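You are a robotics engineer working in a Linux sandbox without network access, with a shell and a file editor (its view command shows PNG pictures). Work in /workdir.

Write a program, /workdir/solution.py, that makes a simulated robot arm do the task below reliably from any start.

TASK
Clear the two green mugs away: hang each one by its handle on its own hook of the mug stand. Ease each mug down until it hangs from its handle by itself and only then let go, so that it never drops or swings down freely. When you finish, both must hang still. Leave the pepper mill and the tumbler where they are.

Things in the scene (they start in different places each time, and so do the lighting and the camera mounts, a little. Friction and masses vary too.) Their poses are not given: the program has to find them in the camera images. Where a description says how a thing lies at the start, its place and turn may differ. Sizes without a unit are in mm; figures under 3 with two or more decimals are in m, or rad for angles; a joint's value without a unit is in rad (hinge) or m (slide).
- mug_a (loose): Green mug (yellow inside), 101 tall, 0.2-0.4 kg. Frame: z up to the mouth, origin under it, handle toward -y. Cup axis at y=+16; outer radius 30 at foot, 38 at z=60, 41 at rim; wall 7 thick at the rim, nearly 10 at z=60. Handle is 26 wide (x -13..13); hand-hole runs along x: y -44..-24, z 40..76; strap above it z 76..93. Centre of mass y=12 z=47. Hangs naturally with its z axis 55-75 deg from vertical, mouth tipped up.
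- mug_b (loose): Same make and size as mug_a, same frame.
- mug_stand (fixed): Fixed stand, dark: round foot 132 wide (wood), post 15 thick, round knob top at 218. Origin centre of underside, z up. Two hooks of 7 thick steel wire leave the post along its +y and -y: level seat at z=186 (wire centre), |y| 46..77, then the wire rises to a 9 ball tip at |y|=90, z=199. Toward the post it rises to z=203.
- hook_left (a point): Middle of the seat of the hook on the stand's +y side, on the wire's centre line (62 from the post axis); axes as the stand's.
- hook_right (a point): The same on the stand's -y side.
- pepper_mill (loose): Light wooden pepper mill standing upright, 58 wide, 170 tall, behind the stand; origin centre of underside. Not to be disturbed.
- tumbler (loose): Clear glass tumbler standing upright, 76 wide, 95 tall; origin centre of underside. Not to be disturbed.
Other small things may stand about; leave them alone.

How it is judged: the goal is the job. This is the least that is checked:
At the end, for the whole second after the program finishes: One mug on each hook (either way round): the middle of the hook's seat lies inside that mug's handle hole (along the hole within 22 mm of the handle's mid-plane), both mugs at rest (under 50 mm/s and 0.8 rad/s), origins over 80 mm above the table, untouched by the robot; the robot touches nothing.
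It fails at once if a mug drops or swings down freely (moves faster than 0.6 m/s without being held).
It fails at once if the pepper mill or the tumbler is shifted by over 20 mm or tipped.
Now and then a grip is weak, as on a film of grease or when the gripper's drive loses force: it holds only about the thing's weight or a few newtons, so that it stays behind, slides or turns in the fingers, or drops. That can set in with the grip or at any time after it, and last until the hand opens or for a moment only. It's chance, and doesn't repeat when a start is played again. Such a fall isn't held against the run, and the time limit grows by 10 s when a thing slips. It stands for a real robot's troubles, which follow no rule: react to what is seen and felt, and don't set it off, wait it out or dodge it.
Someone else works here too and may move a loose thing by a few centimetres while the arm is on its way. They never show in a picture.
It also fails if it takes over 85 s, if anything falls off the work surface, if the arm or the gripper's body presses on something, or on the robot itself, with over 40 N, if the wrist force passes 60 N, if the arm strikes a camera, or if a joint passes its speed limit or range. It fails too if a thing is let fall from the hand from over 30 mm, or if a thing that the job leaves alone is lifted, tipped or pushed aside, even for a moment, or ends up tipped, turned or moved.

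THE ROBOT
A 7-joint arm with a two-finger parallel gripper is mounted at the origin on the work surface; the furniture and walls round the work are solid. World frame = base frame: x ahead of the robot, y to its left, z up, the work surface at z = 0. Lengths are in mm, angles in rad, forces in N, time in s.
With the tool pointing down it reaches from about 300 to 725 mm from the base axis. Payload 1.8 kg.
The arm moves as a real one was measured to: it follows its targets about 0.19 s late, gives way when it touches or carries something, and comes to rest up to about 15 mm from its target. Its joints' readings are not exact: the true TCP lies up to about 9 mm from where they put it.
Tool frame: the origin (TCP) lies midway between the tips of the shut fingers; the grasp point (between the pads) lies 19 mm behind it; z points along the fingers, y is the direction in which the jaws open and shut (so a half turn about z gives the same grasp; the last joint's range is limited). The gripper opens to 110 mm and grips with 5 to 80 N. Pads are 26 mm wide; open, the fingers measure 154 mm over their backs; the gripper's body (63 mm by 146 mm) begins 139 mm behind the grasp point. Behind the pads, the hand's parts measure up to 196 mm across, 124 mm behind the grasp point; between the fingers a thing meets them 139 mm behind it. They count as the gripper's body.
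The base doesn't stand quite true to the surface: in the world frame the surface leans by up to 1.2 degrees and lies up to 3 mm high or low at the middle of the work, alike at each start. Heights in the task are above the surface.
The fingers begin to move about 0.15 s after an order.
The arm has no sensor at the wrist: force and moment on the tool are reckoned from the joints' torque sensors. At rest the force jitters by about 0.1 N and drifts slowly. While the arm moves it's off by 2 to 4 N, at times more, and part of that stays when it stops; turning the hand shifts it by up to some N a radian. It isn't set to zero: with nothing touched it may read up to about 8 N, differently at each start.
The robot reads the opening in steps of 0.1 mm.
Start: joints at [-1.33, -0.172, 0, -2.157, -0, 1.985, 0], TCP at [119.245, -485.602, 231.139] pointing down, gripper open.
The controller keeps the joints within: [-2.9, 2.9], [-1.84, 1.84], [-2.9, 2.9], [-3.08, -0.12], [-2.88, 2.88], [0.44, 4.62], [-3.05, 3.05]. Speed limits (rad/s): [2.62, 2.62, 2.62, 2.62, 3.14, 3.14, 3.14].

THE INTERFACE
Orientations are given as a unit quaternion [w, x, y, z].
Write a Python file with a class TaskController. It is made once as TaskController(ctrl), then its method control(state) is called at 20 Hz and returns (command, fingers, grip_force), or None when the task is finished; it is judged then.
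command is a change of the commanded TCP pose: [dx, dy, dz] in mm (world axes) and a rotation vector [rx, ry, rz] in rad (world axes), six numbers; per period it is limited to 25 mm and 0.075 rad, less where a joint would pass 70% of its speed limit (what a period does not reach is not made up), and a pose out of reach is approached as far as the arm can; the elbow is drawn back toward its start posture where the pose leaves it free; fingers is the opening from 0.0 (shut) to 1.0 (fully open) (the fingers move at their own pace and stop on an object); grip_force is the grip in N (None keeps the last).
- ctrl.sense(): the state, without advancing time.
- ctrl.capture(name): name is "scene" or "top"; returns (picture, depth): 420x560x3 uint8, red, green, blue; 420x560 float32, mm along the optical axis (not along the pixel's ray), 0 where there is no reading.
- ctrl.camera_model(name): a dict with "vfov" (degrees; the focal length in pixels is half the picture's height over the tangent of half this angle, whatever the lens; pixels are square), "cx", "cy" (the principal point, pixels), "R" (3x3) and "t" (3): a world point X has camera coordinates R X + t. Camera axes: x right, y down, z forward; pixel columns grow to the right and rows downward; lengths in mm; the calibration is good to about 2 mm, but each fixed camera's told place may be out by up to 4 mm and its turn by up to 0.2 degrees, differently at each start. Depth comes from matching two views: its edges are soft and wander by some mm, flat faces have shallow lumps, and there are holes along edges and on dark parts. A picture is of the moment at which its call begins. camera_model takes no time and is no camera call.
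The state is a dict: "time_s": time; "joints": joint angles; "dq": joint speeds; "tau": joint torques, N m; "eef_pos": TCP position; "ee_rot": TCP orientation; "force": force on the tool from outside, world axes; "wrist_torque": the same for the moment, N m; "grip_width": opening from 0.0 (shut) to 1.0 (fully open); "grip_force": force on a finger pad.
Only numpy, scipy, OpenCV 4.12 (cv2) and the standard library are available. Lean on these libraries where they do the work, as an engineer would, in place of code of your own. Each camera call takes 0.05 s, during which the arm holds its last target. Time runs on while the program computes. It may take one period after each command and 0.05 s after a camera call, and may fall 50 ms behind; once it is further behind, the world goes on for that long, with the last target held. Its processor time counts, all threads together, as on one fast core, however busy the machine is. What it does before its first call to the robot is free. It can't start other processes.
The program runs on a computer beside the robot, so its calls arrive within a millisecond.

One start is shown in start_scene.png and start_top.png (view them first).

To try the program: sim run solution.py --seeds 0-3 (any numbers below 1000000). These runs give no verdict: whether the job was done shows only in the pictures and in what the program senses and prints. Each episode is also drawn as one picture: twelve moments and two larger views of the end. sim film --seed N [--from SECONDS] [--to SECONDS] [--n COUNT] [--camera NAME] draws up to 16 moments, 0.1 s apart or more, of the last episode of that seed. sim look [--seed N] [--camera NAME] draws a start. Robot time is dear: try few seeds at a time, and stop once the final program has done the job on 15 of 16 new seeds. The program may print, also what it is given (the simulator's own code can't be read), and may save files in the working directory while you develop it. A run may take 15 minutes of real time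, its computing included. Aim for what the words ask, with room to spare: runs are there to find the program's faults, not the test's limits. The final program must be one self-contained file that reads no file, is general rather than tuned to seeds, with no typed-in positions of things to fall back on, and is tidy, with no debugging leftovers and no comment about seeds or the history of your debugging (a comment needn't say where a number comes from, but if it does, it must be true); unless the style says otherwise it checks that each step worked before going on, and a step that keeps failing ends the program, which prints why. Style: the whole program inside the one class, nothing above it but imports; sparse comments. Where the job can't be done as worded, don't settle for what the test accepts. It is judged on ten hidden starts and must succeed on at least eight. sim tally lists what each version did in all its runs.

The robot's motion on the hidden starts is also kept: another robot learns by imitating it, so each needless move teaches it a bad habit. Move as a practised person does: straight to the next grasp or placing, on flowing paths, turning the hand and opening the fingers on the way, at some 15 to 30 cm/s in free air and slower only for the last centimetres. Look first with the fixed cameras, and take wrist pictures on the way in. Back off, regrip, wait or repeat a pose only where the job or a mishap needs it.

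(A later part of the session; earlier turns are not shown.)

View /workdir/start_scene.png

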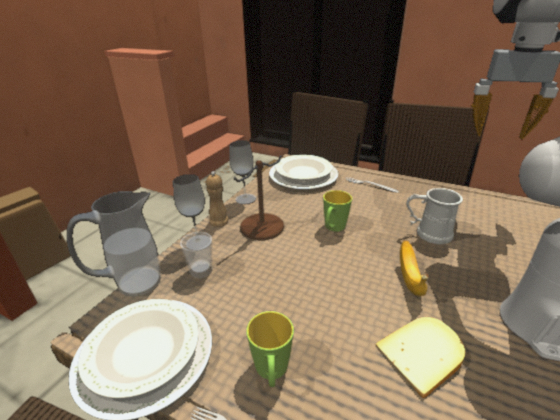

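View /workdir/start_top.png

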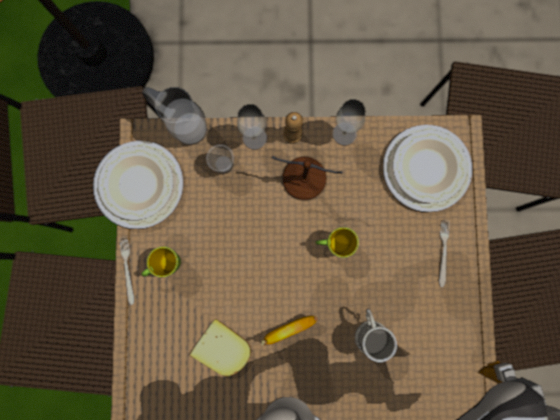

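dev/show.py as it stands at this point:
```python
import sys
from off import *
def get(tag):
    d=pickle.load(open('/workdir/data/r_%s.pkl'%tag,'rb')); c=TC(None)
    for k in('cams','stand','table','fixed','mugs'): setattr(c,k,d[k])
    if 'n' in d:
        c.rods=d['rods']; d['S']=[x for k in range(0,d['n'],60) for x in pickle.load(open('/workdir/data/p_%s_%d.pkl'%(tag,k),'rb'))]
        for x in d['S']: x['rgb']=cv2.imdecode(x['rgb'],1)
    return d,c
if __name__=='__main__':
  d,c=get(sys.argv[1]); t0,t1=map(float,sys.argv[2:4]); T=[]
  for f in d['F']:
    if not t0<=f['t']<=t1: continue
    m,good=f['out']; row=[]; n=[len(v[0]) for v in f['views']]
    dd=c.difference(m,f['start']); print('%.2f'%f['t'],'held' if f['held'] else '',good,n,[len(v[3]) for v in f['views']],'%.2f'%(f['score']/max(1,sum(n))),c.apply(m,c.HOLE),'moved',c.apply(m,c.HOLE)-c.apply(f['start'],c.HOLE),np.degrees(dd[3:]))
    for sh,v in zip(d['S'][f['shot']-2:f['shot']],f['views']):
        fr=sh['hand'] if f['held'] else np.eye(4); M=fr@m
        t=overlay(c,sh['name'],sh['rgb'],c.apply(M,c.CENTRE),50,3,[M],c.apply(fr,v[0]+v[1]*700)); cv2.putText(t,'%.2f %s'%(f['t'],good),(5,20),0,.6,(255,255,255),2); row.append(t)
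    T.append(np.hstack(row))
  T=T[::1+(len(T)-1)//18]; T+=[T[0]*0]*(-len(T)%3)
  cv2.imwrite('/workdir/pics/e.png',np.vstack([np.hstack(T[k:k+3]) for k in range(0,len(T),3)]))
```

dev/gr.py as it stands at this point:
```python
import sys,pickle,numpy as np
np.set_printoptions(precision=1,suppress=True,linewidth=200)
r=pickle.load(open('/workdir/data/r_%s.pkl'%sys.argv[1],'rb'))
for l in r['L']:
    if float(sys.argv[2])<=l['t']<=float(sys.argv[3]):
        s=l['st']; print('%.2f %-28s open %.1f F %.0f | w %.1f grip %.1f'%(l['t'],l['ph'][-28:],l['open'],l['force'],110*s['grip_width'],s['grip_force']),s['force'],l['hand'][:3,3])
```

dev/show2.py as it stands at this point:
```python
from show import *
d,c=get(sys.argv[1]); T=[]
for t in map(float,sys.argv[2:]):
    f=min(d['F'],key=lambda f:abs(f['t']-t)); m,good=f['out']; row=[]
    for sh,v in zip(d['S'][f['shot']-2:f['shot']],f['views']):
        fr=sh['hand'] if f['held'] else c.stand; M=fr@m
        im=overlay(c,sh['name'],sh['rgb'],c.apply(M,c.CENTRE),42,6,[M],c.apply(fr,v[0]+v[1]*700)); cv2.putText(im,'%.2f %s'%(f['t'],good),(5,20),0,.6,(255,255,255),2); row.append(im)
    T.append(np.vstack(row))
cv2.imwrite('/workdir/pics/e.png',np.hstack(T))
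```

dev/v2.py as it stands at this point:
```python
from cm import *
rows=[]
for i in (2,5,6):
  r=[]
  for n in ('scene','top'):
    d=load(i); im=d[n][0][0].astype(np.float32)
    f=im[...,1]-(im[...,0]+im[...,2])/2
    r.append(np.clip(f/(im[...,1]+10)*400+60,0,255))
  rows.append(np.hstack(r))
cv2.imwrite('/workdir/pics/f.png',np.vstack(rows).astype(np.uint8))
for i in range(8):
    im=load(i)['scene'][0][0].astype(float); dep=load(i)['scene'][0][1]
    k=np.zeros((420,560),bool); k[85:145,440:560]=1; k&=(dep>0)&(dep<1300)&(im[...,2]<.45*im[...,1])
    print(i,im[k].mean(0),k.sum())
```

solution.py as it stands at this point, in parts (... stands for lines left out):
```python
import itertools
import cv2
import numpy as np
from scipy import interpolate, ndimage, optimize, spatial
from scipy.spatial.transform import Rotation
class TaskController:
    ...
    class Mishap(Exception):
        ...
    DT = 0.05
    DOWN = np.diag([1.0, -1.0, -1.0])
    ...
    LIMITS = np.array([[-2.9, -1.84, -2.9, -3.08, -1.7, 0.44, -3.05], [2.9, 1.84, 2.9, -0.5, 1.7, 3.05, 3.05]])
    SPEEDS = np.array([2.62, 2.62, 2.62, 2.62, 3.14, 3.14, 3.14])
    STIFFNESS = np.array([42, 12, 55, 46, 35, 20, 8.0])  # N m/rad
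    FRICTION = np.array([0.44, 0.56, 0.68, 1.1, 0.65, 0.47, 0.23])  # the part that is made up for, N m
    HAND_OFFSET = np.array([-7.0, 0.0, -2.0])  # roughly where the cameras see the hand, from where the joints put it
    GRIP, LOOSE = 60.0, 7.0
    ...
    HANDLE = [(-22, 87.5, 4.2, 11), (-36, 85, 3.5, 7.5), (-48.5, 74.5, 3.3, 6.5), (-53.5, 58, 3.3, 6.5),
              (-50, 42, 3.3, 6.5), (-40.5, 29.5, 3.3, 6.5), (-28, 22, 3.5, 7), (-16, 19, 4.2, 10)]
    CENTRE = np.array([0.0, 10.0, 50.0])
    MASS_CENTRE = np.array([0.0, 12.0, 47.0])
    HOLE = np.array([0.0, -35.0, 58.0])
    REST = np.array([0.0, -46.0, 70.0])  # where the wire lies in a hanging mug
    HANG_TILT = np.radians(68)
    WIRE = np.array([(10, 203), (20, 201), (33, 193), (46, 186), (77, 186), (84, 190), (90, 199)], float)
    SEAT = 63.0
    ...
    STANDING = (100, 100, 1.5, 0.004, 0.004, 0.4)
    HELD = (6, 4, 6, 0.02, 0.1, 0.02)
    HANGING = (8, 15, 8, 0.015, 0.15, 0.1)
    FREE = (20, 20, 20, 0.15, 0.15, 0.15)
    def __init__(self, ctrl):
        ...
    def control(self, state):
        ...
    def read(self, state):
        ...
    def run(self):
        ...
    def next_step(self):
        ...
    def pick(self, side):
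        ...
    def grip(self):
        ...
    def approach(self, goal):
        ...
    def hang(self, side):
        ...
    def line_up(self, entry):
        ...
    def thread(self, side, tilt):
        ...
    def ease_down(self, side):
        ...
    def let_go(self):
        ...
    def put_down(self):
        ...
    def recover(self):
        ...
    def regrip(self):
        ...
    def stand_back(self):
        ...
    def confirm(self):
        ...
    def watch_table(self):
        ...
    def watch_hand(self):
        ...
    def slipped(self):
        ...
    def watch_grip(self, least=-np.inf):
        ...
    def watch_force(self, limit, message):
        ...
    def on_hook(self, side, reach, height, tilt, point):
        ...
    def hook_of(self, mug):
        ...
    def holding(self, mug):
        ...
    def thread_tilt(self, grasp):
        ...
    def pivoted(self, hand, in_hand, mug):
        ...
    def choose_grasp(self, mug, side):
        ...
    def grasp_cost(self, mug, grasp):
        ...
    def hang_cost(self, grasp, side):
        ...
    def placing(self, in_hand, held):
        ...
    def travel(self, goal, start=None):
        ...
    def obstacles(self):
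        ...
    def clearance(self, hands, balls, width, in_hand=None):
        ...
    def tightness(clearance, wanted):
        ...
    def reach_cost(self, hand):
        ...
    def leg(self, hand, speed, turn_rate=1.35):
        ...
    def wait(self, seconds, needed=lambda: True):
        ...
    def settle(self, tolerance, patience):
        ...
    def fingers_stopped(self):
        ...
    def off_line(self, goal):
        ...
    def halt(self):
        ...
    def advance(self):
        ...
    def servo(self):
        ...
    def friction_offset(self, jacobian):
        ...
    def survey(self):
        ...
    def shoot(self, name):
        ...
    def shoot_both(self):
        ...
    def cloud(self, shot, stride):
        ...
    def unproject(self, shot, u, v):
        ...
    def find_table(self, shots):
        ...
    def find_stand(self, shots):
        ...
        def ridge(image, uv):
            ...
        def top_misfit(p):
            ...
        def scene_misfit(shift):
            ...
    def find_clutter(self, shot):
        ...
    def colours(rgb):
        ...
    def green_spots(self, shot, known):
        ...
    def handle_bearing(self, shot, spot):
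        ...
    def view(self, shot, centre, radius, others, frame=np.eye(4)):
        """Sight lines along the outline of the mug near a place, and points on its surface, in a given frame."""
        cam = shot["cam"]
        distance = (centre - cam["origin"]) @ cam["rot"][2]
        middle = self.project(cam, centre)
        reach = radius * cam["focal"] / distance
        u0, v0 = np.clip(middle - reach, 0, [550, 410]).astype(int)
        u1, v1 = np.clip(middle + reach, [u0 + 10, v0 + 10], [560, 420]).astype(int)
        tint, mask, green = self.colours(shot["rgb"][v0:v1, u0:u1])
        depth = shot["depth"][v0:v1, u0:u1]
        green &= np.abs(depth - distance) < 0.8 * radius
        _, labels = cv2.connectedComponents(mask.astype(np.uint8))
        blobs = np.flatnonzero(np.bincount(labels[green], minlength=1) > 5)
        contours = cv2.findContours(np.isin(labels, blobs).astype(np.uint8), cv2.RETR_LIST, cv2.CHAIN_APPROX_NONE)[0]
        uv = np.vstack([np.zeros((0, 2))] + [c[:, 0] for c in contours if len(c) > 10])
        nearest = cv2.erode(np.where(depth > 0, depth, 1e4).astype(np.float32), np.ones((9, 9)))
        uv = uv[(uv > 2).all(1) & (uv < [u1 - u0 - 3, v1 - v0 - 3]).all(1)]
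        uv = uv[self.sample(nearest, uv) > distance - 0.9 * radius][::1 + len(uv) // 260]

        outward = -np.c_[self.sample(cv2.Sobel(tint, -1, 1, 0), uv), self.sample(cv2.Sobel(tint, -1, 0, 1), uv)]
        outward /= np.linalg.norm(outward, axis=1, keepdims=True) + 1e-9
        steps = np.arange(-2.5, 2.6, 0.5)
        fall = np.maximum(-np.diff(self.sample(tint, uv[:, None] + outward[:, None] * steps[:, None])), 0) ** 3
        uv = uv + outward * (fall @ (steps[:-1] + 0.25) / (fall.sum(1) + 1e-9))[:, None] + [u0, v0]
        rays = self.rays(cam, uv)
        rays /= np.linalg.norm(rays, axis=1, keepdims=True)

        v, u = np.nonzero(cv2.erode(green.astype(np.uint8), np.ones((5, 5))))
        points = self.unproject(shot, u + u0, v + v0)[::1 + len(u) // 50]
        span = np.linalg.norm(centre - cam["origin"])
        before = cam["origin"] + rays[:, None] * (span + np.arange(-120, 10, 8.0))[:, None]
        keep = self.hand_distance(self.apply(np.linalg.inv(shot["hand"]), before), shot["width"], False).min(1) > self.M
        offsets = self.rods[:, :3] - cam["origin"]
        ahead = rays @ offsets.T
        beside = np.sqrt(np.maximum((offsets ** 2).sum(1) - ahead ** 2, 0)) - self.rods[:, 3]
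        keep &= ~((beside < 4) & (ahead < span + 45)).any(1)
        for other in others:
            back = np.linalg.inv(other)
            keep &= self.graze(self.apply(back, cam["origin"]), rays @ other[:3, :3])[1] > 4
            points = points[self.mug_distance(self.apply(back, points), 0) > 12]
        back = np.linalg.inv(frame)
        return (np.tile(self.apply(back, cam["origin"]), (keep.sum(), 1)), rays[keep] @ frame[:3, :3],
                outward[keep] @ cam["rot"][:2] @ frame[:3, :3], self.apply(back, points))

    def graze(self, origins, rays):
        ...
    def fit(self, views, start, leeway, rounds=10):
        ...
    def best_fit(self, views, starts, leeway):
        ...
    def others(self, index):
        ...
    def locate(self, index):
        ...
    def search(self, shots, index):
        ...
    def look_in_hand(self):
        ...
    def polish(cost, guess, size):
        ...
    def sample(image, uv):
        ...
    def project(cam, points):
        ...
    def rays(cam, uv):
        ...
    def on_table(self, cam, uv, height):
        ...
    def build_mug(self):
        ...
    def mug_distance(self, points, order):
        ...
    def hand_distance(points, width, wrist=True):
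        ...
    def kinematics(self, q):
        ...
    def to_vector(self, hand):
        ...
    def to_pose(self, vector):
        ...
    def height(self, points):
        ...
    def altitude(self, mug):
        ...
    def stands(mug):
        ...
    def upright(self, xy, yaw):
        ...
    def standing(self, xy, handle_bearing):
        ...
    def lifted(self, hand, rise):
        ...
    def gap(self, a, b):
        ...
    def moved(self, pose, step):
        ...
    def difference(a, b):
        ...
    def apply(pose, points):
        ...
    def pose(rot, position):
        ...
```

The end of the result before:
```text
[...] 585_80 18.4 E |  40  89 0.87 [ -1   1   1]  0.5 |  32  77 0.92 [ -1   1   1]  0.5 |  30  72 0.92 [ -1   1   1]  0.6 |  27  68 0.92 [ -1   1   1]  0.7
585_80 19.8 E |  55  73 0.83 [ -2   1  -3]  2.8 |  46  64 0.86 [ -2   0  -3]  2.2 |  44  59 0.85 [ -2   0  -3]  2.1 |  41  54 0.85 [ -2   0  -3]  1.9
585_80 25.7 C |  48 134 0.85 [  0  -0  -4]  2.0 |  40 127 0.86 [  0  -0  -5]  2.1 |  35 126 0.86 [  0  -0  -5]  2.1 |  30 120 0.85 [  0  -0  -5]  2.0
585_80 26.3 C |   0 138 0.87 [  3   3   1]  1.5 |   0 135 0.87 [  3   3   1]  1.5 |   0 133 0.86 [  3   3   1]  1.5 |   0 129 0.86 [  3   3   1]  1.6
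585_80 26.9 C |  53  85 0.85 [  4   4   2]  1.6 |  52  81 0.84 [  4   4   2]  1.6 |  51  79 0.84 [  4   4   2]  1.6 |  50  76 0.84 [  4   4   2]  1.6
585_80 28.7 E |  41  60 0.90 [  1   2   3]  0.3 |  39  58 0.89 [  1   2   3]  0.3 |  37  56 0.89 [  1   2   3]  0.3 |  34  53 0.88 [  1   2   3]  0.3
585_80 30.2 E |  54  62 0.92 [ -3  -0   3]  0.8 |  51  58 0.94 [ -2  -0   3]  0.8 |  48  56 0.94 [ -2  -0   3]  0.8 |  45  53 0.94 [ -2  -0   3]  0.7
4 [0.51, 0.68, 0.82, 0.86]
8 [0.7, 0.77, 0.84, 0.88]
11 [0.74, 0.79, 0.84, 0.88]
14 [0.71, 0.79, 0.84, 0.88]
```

```bash
cd /workdir/dev && sed -i 's/min(1) > self.M$/min(1) > 10/' ../solution.py && python3 - <<'E'
import pickle,numpy as np
np.set_printoptions(precision=1,suppress=True,linewidth=200)
from scipy.spatial.transform import Rotation as R
for tag in '585_80 578_94 580_78 614_83 628_103'.split():
  r=pickle.load(open('/workdir/data/r_%s.pkl'%tag,'rb'));L=r['L'];T=np.array([l['t'] for l in L]); print(tag)
  new=tag in('585_80','578_94'); prev=None
  for k,f in enumerate(r['F']):
    if f['held']:
        i=np.abs(T-f['t']).argmin()
        if k+1<len(r['F']) and L[i]['ph'].count('line_up')+L[i]['ph'].count('thread') and L[min(i+4,len(L)-1)]['ph'].endswith('thread'):
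            j=i-1
            while L[j-1]['in_hand'] is not None: j-=1
            g=L[j]['in_hand']; print('     at entry, turn in mug frame',np.degrees(R.from_matrix(g[:3,:3].T@f['out'][0][:3,:3]).as_rotvec()))
        continue
    m=(r['stand'] if new and k>1 else np.eye(4))@f['out'][0]
    if m[2,2]<.9: continue
    print('  %.2f'%f['t'],f['out'][1],'%.2f'%(f['score']/max(1,sum(len(v[0]) for v in f['views']))),[len(v[0]) for v in f['views']],m[:3,:3]@[0,16,50]+m[:3,3],'bearing %.1f'%np.degrees(np.arctan2(-m[1,1],-m[0,1])))
E
```

```text
585_80
  0.10 True 0.74 [128, 96] [ 497.5 -277.1   46.2] bearing 115.5
  0.10 True 0.86 [99, 218] [423.3 331.7  57.1] bearing 74.8
  2.48 True 0.72 [136, 96] [ 497.5 -277.    46.3] bearing 115.5
  2.77 False 0.64 [144, 96] [ 497.7 -277.2   46.1] bearing 115.6
  3.02 True 0.74 [93, 95] [ 498.2 -278.7   45.1] bearing 116.2
  3.33 True 0.95 [0, 96] [ 498.3 -279.8   44.6] bearing 98.8
  3.62 True 0.93 [0, 96] [ 498.4 -280.6   44.1] bearing 107.5
  3.92 True 0.94 [0, 96] [ 498.6 -281.1   43.8] bearing 106.1
  4.22 True 0.91 [0, 96] [ 498.4 -281.7   43.3] bearing 104.9
  4.53 True 0.94 [0, 90] [ 498.8 -282.2   43. ] bearing 106.4
  11.68 True 0.88 [0, 136] [ 551.  -159.9   45.4] bearing 50.2
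  11.88 True 0.87 [0, 134] [ 551.2 -160.9   44.6] bearing 48.9
  12.18 True 0.89 [0, 140] [ 551.5 -161.7   44.1] bearing 48.9
  12.47 True 0.89 [0, 143] [ 551.8 -162.5   43.3] bearing 49.1
  12.78 True 0.91 [0, 144] [ 550.9 -160.1   45. ] bearing 49.5
  13.07 True 0.90 [0, 135] [ 551.6 -161.4   43.6] bearing 50.2
  13.38 True 0.90 [0, 133] [ 552.2 -163.    42.3] bearing 49.9
  13.68 True 0.91 [0, 131] [ 552.2 -162.8   42.6] bearing 50.5
     at entry, turn in mug frame [2.6 1.6 0.1]
     at entry, turn in mug frame [2.9 1.6 0.2]
  22.43 True 0.92 [51, 217] [423.5 331.5  56.9] bearing 75.0
  22.73 True 0.94 [0, 216] [423.6 331.1  55.9] bearing 74.7
  23.02 True 0.93 [0, 219] [423.7 330.5  55.2] bearing 75.1
  23.32 True 0.86 [100, 190] [423.1 331.9  57.1] bearing 74.9
  23.62 True 0.85 [100, 183] [423.  332.2  57.7] bearing 75.1
  23.93 True 0.85 [100, 164] [422.9 332.3  58. ] bearing 75.1
     at entry, turn in mug frame [ 1.3 -0.4 -1. ]
578_94
  0.10 True 0.75 [103, 130] [ 457.5 -239.4   49.6] bearing 52.5
  0.10 True 0.82 [99, 219] [393.8 321.4  58.4] bearing 75.8
  1.99 True 0.79 [103, 127] [ 457.3 -238.5   49.2] bearing 51.4
  2.29 True 0.73 [41, 138] [ 458.  -239.9   49.7] bearing 54.9
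  2.59 True 0.74 [0, 141] [ 458.9 -242.9   47.8] bearing 53.1
  2.89 True 0.75 [0, 130] [ 459.4 -245.2   46.4] bearing 52.2
  3.19 True 0.77 [0, 120] [ 460.  -246.4   45.4] bearing 52.6
  3.49 True 0.79 [0, 117] [ 460.1 -248.    44.5] bearing 52.2
  3.79 True 0.77 [0, 124] [ 460.6 -249.4   43.7] bearing 52.3
  4.09 True 0.80 [0, 118] [ 460.7 -250.6   42.9] bearing 53.2
  6.04 True 0.74 [0, 107] [ 464.3 -250.1   46.6] bearing 55.4
     at entry, turn in mug frame [ 2.7  0.6 -0.2]
     at entry, turn in mug frame [ 2.5  0.9 -1. ]
  16.24 True 0.93 [22, 220] [393.7 320.2  56.9] bearing 75.2
  16.54 True 0.93 [0, 221] [394.3 318.9  55.5] bearing 75.4
  16.84 True 0.92 [0, 220] [394.4 318.4  54.9] bearing 75.3
  17.14 True 0.81 [100, 201] [393.6 321.8  58.8] bearing 76.0
  17.44 True 0.80 [99, 190] [393.5 322.   59.5] bearing 76.0
     at entry, turn in mug frame [ 0.9  0.4 -0.3]
580_78
  0.10 True 0.87 [107, 83] [ 621.5 -115.7   47.1] bearing 131.1
  0.10 True 0.89 [107, 244] [411.  323.   57.9] bearing 54.6
  2.88 True 0.87 [107, 83] [ 621.4 -115.6   47.4] bearing 131.1
  3.18 True 0.91 [40, 81] [ 621.7 -114.3   48. ] bearing 135.9
  3.48 True 0.94 [0, 83] [ 621.5 -115.7   47.2] bearing 135.6
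  3.78 True 0.98 [0, 79] [ 621.2 -114.8   46.5] bearing 135.5
  4.08 True 0.97 [0, 78] [ 621.5 -115.3   46. ] bearing 135.3
  4.38 True 0.98 [0, 80] [ 621.7 -115.8   45.6] bearing 133.5
     at entry, turn in mug frame [ 4.2 -0.7 -4.7]
  22.03 True 0.88 [24, 245] [411.  323.   58.2] bearing 54.8
  22.33 True 0.91 [0, 244] [411.1 322.9  57.6] bearing 54.4
  22.63 True 0.92 [29, 226] [411.2 322.4  56.5] bearing 53.8
  22.93 True 0.92 [65, 194] [411.6 321.8  54.8] bearing 53.5
  23.23 True 0.92 [70, 182] [411.6 321.9  54.9] bearing 53.8
  23.53 True 0.93 [72, 173] [411.6 321.8  54.9] bearing 53.8
     at entry, turn in mug frame [1.5 2.  1. ]
614_83
  0.10 True 0.89 [105, 139] [ 489.8 -233.3   47.2] bearing 47.8
  0.10 True 0.88 [100, 191] [513.1 196.5  52.3] bearing 71.5
  1.98 True 0.88 [105, 143] [ 476.6 -211.3   46.4] bearing 46.7
  2.27 True 0.88 [45, 147] [ 477.3 -211.    46.9] bearing 49.1
  2.58 True 0.92 [0, 145] [ 477.5 -212.3   46.7] bearing 47.9
  2.88 True 0.91 [0, 139] [ 477.7 -212.9   46.2] bearing 47.9
  3.17 True 0.90 [0, 130] [ 477.8 -213.5   45.6] bearing 47.7
     at entry, turn in mug frame [ 5.4  0.4 -1.5]
     at entry, turn in mug frame [ 6.2  0.6 -2.2]
  11.08 True 0.88 [101, 191] [513.  196.6  52.3] bearing 71.3
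  11.38 True 0.88 [100, 191] [513.1 196.5  52.2] bearing 71.4
  11.68 True 0.89 [101, 191] [513.1 196.5  52.2] bearing 71.4
  11.98 True 0.88 [101, 191] [513.1 196.5  52.2] bearing 71.5
  12.28 True 0.88 [82, 192] [512.7 197.3  52.8] bearing 71.1
  12.58 True 0.88 [66, 191] [513.4 196.3  51.6] bearing 71.7
  12.88 True 0.90 [50, 191] [513.5 196.5  51.3] bearing 71.7
  13.18 True 0.95 [0, 191] [513.1 196.9  52. ] bearing 71.8
  13.48 True 0.90 [74, 194] [513.1 196.8  52. ] bearing 71.7
  13.78 True 0.90 [93, 193] [513.2 196.8  52.1] bearing 71.9
  14.08 True 0.90 [90, 193] [513.1 196.9  52.2] bearing 71.8
     at entry, turn in mug frame [ 5.1 -0.9  1.3]
     at entry, turn in mug frame [ 6.8 -0.3  1. ]
628_103
  0.10 True 0.79 [109, 108] [ 497.2 -352.6   43.4] bearing 66.3
  0.10 True 0.86 [103, 140] [468.9 126.1  53.4] bearing 89.1
  1.98 True 0.79 [109, 110] [ 497.2 -352.6   43.4] bearing 65.9
  2.28 True 0.80 [109, 108] [ 497.3 -352.5   43.5] bearing 66.1
  2.58 True 0.80 [53, 109] [ 499.1 -352.8   43. ] bearing 68.7
  2.88 True 0.84 [16, 107] [ 499.2 -352.1   43.3] bearing 68.0
  3.18 True 0.89 [0, 110] [ 499.4 -353.2   42.6] bearing 67.1
  3.48 True 0.88 [0, 104] [ 499.8 -354.    42.2] bearing 67.2
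     at entry, turn in mug frame [ 0.5 -1.5 -5.1]
  11.78 True 0.94 [8, 139] [469.8 125.1  51.5] bearing 88.8
  12.08 True 0.90 [61, 139] [469.4 126.3  51.9] bearing 89.5
  12.38 True 0.88 [53, 139] [469.5 126.4  52. ] bearing 89.7
  12.68 True 0.89 [48, 138] [469.4 126.8  52.4] bearing 89.6
  12.98 True 0.99 [0, 139] [470.5 123.3  50.6] bearing 88.5
  13.28 True 0.98 [0, 140] [470.8 121.9  49.4] bearing 88.4
  13.58 True 0.95 [0, 140] [471.1 121.   48.5] bearing 88.7
  13.88 True 0.84 [84, 139] [468.9 125.6  52.6] bearing 88.3
  14.18 True 0.89 [72, 140] [469.2 125.7  53. ] bearing 88.4
     at entry, turn in mug frame [ 2.  -1.7 -2.5]
```

```bash
cd /workdir/dev && sed -i 's/,42,6,\[M\]/,36,7,[M]/' show2.py && python3 show2.py 585_80 2.77 3.33 && cp ../pics/e.png ../pics/f.png && python3 show2.py 578_94 2.29 && python3 -c "
import cv2,numpy as np
cv2.imwrite('/workdir/pics/e.png',np.hstack([cv2.imread('/workdir/pics/f.png'),cv2.imread('/workdir/pics/e.png')]))"
```

View /workdir/pics/e.png

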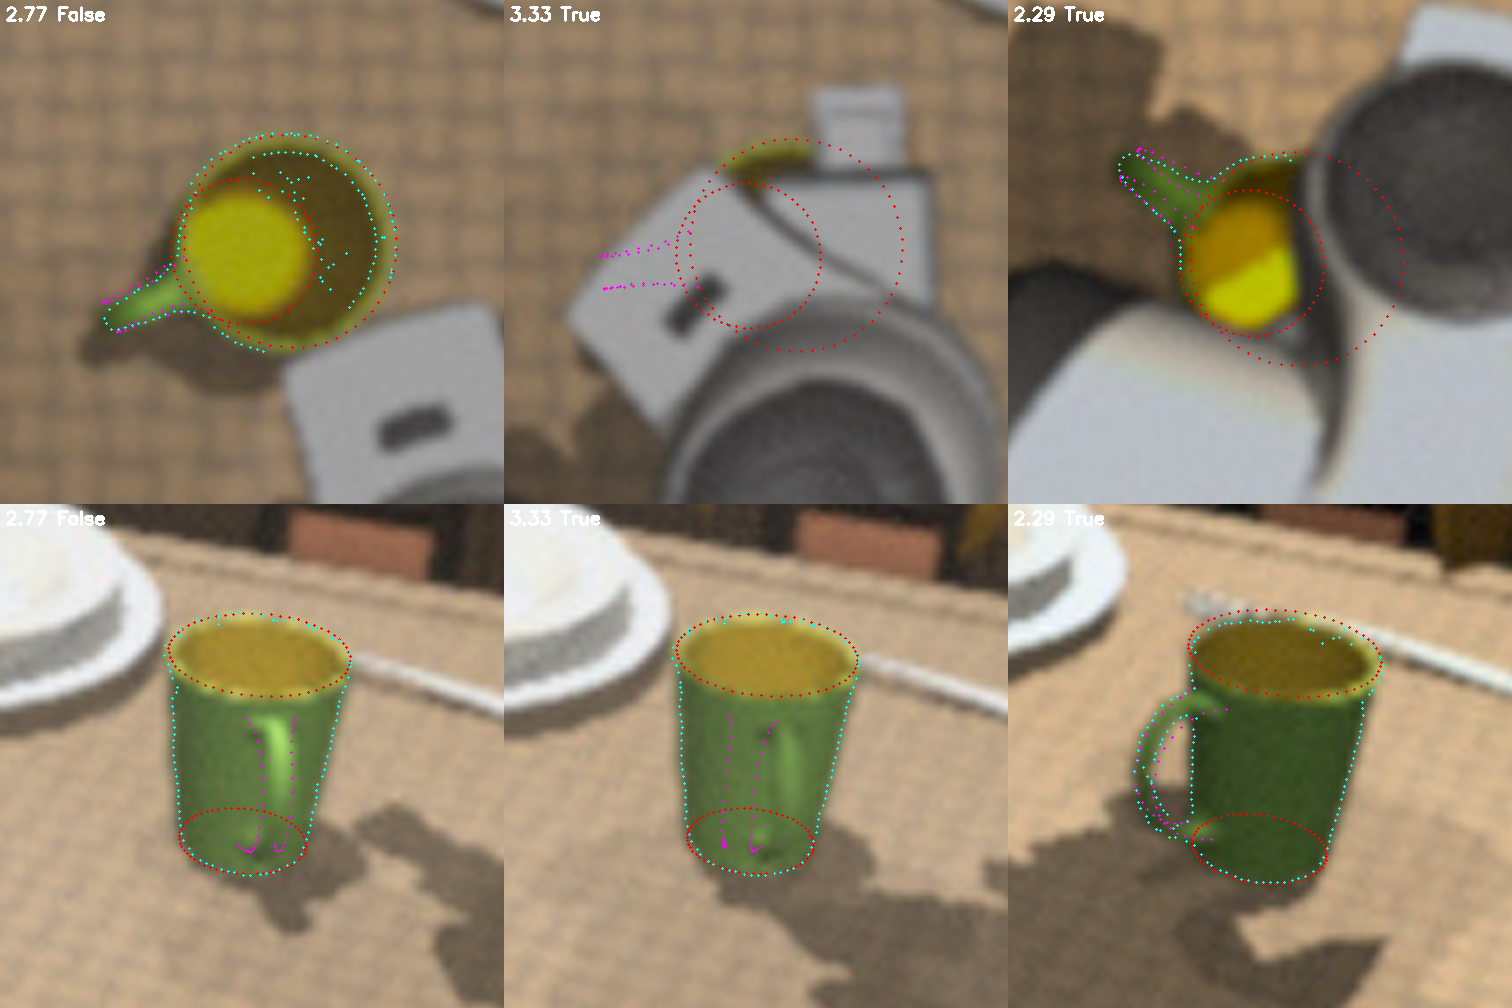

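```bash
cd /workdir/dev && cat > mask.py <<'E'
from show import *
import itertools
jobs=[]
for tag in '580_78 628_103 614_83 618_-66 578_94 585_80'.split():
    d,c=get(tag); old=tag not in('578_94','585_80'); last=None
    for sh in d['S']:
        sh['cam']=c.cams[sh['name']]; sh['rgb']=sh['rgb'].astype(np.float32); sh['depth']=sh['depth'].astype(np.float32)
        sh['h0']=sh['hand'].copy()
        if old: sh['hand']=sh['hand'].copy(); sh['hand'][:3,3]+=c.HAND_OFFSET
    for k,f in enumerate(d['F']):
        if (f['shot']==last and k>1) or (k>1 and k%2): continue
        last=f['shot']; shots=d['S'][f['shot']-2:f['shot']]
        M=[(sh['h0'] if f['held'] else c.stand if not old and k>1 else np.eye(4))@f['out'][0] for sh in shots]
        oth=[x for x in d['mugs']+f['mugs'] if 0] + [x for j,x in enumerate(f['mugs']) if (j!=f['active'] if f['held'] else c.gap(x,M[0])>45)]
        jobs.append((c,shots,M,oth,f['held'],tag,f['t']))
for a,b,rr in ((.17,2,1.36),(.14,2,1.36),(.12,1.5,1.38),(.10,1.5,1.38),(.08,1.5,1.38)):
    def colours(rgb):
        r,g,bl=cv2.split(cv2.GaussianBlur(rgb,(0,0),0.7)); tint=g-(r+bl)/2; mask=(tint>a*g+b)&(r<rr*g); return tint,mask,mask&(g>1.1*r)
    out=[]
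    for c,shots,M,oth,held,tag,t in jobs:
        c.colours=colours
        views=[c.view(sh,c.apply(m,c.CENTRE),120,oth,m) for sh,m in zip(shots,M)]
        p,s=c.fit(views,np.eye(4),(4,4,4,.05,.05,.05)); out.append((s/max(1,sum(len(v[0]) for v in views)),s,tag,round(t,1)))
    print(a,b,rr,np.percentile([o[0] for o in out],[0,5,25,50]).round(2).tolist(),'inliers %.0f'%np.mean([o[1] for o in out]),[(round(o[0],2),)+o[2:] for o in sorted(out)[:4]])
E
python3 mask.py
```

View /workdir/pics/film_20_5.png

```text
0.17 2 1.36 [0.68, 0.78, 0.85, 0.88] inliers 137 [(np.float32(0.68), '585_80', 8.2), (np.float32(0.69), '585_80', 0.1), (np.float32(0.72), '585_80', 9.7), (np.float32(0.74), '585_80', 2.5)]
0.14 2 1.36 [0.68, 0.83, 0.87, 0.89] inliers 141 [(np.float32(0.68), '585_80', 8.2), (np.float32(0.76), '585_80', 9.7), (np.float32(0.81), '578_94', 2.0), (np.float32(0.81), '578_94', 0.1)]
0.12 1.5 1.38 [0.7, 0.84, 0.88, 0.9] inliers 143 [(np.float32(0.7), '585_80', 8.2), (np.float32(0.74), '585_80', 9.7), (np.float32(0.83), '614_83', 18.9), (np.float32(0.84), '578_94', 20.0)]
0.1 1.5 1.38 [0.7, 0.85, 0.89, 0.91] inliers 143 [(np.float32(0.7), '585_80', 8.2), (np.float32(0.73), '585_80', 9.7), (np.float32(0.82), '578_94', 7.8), (np.float32(0.84), '578_94', 20.0)]
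0.08 1.5 1.38 [0.72, 0.86, 0.9, 0.91] inliers 141 [(np.float32(0.72), '585_80', 8.2), (np.float32(0.77), '585_80', 9.7), (np.float32(0.83), '614_83', 18.9), (np.float32(0.84), '578_94', 7.8)]
```

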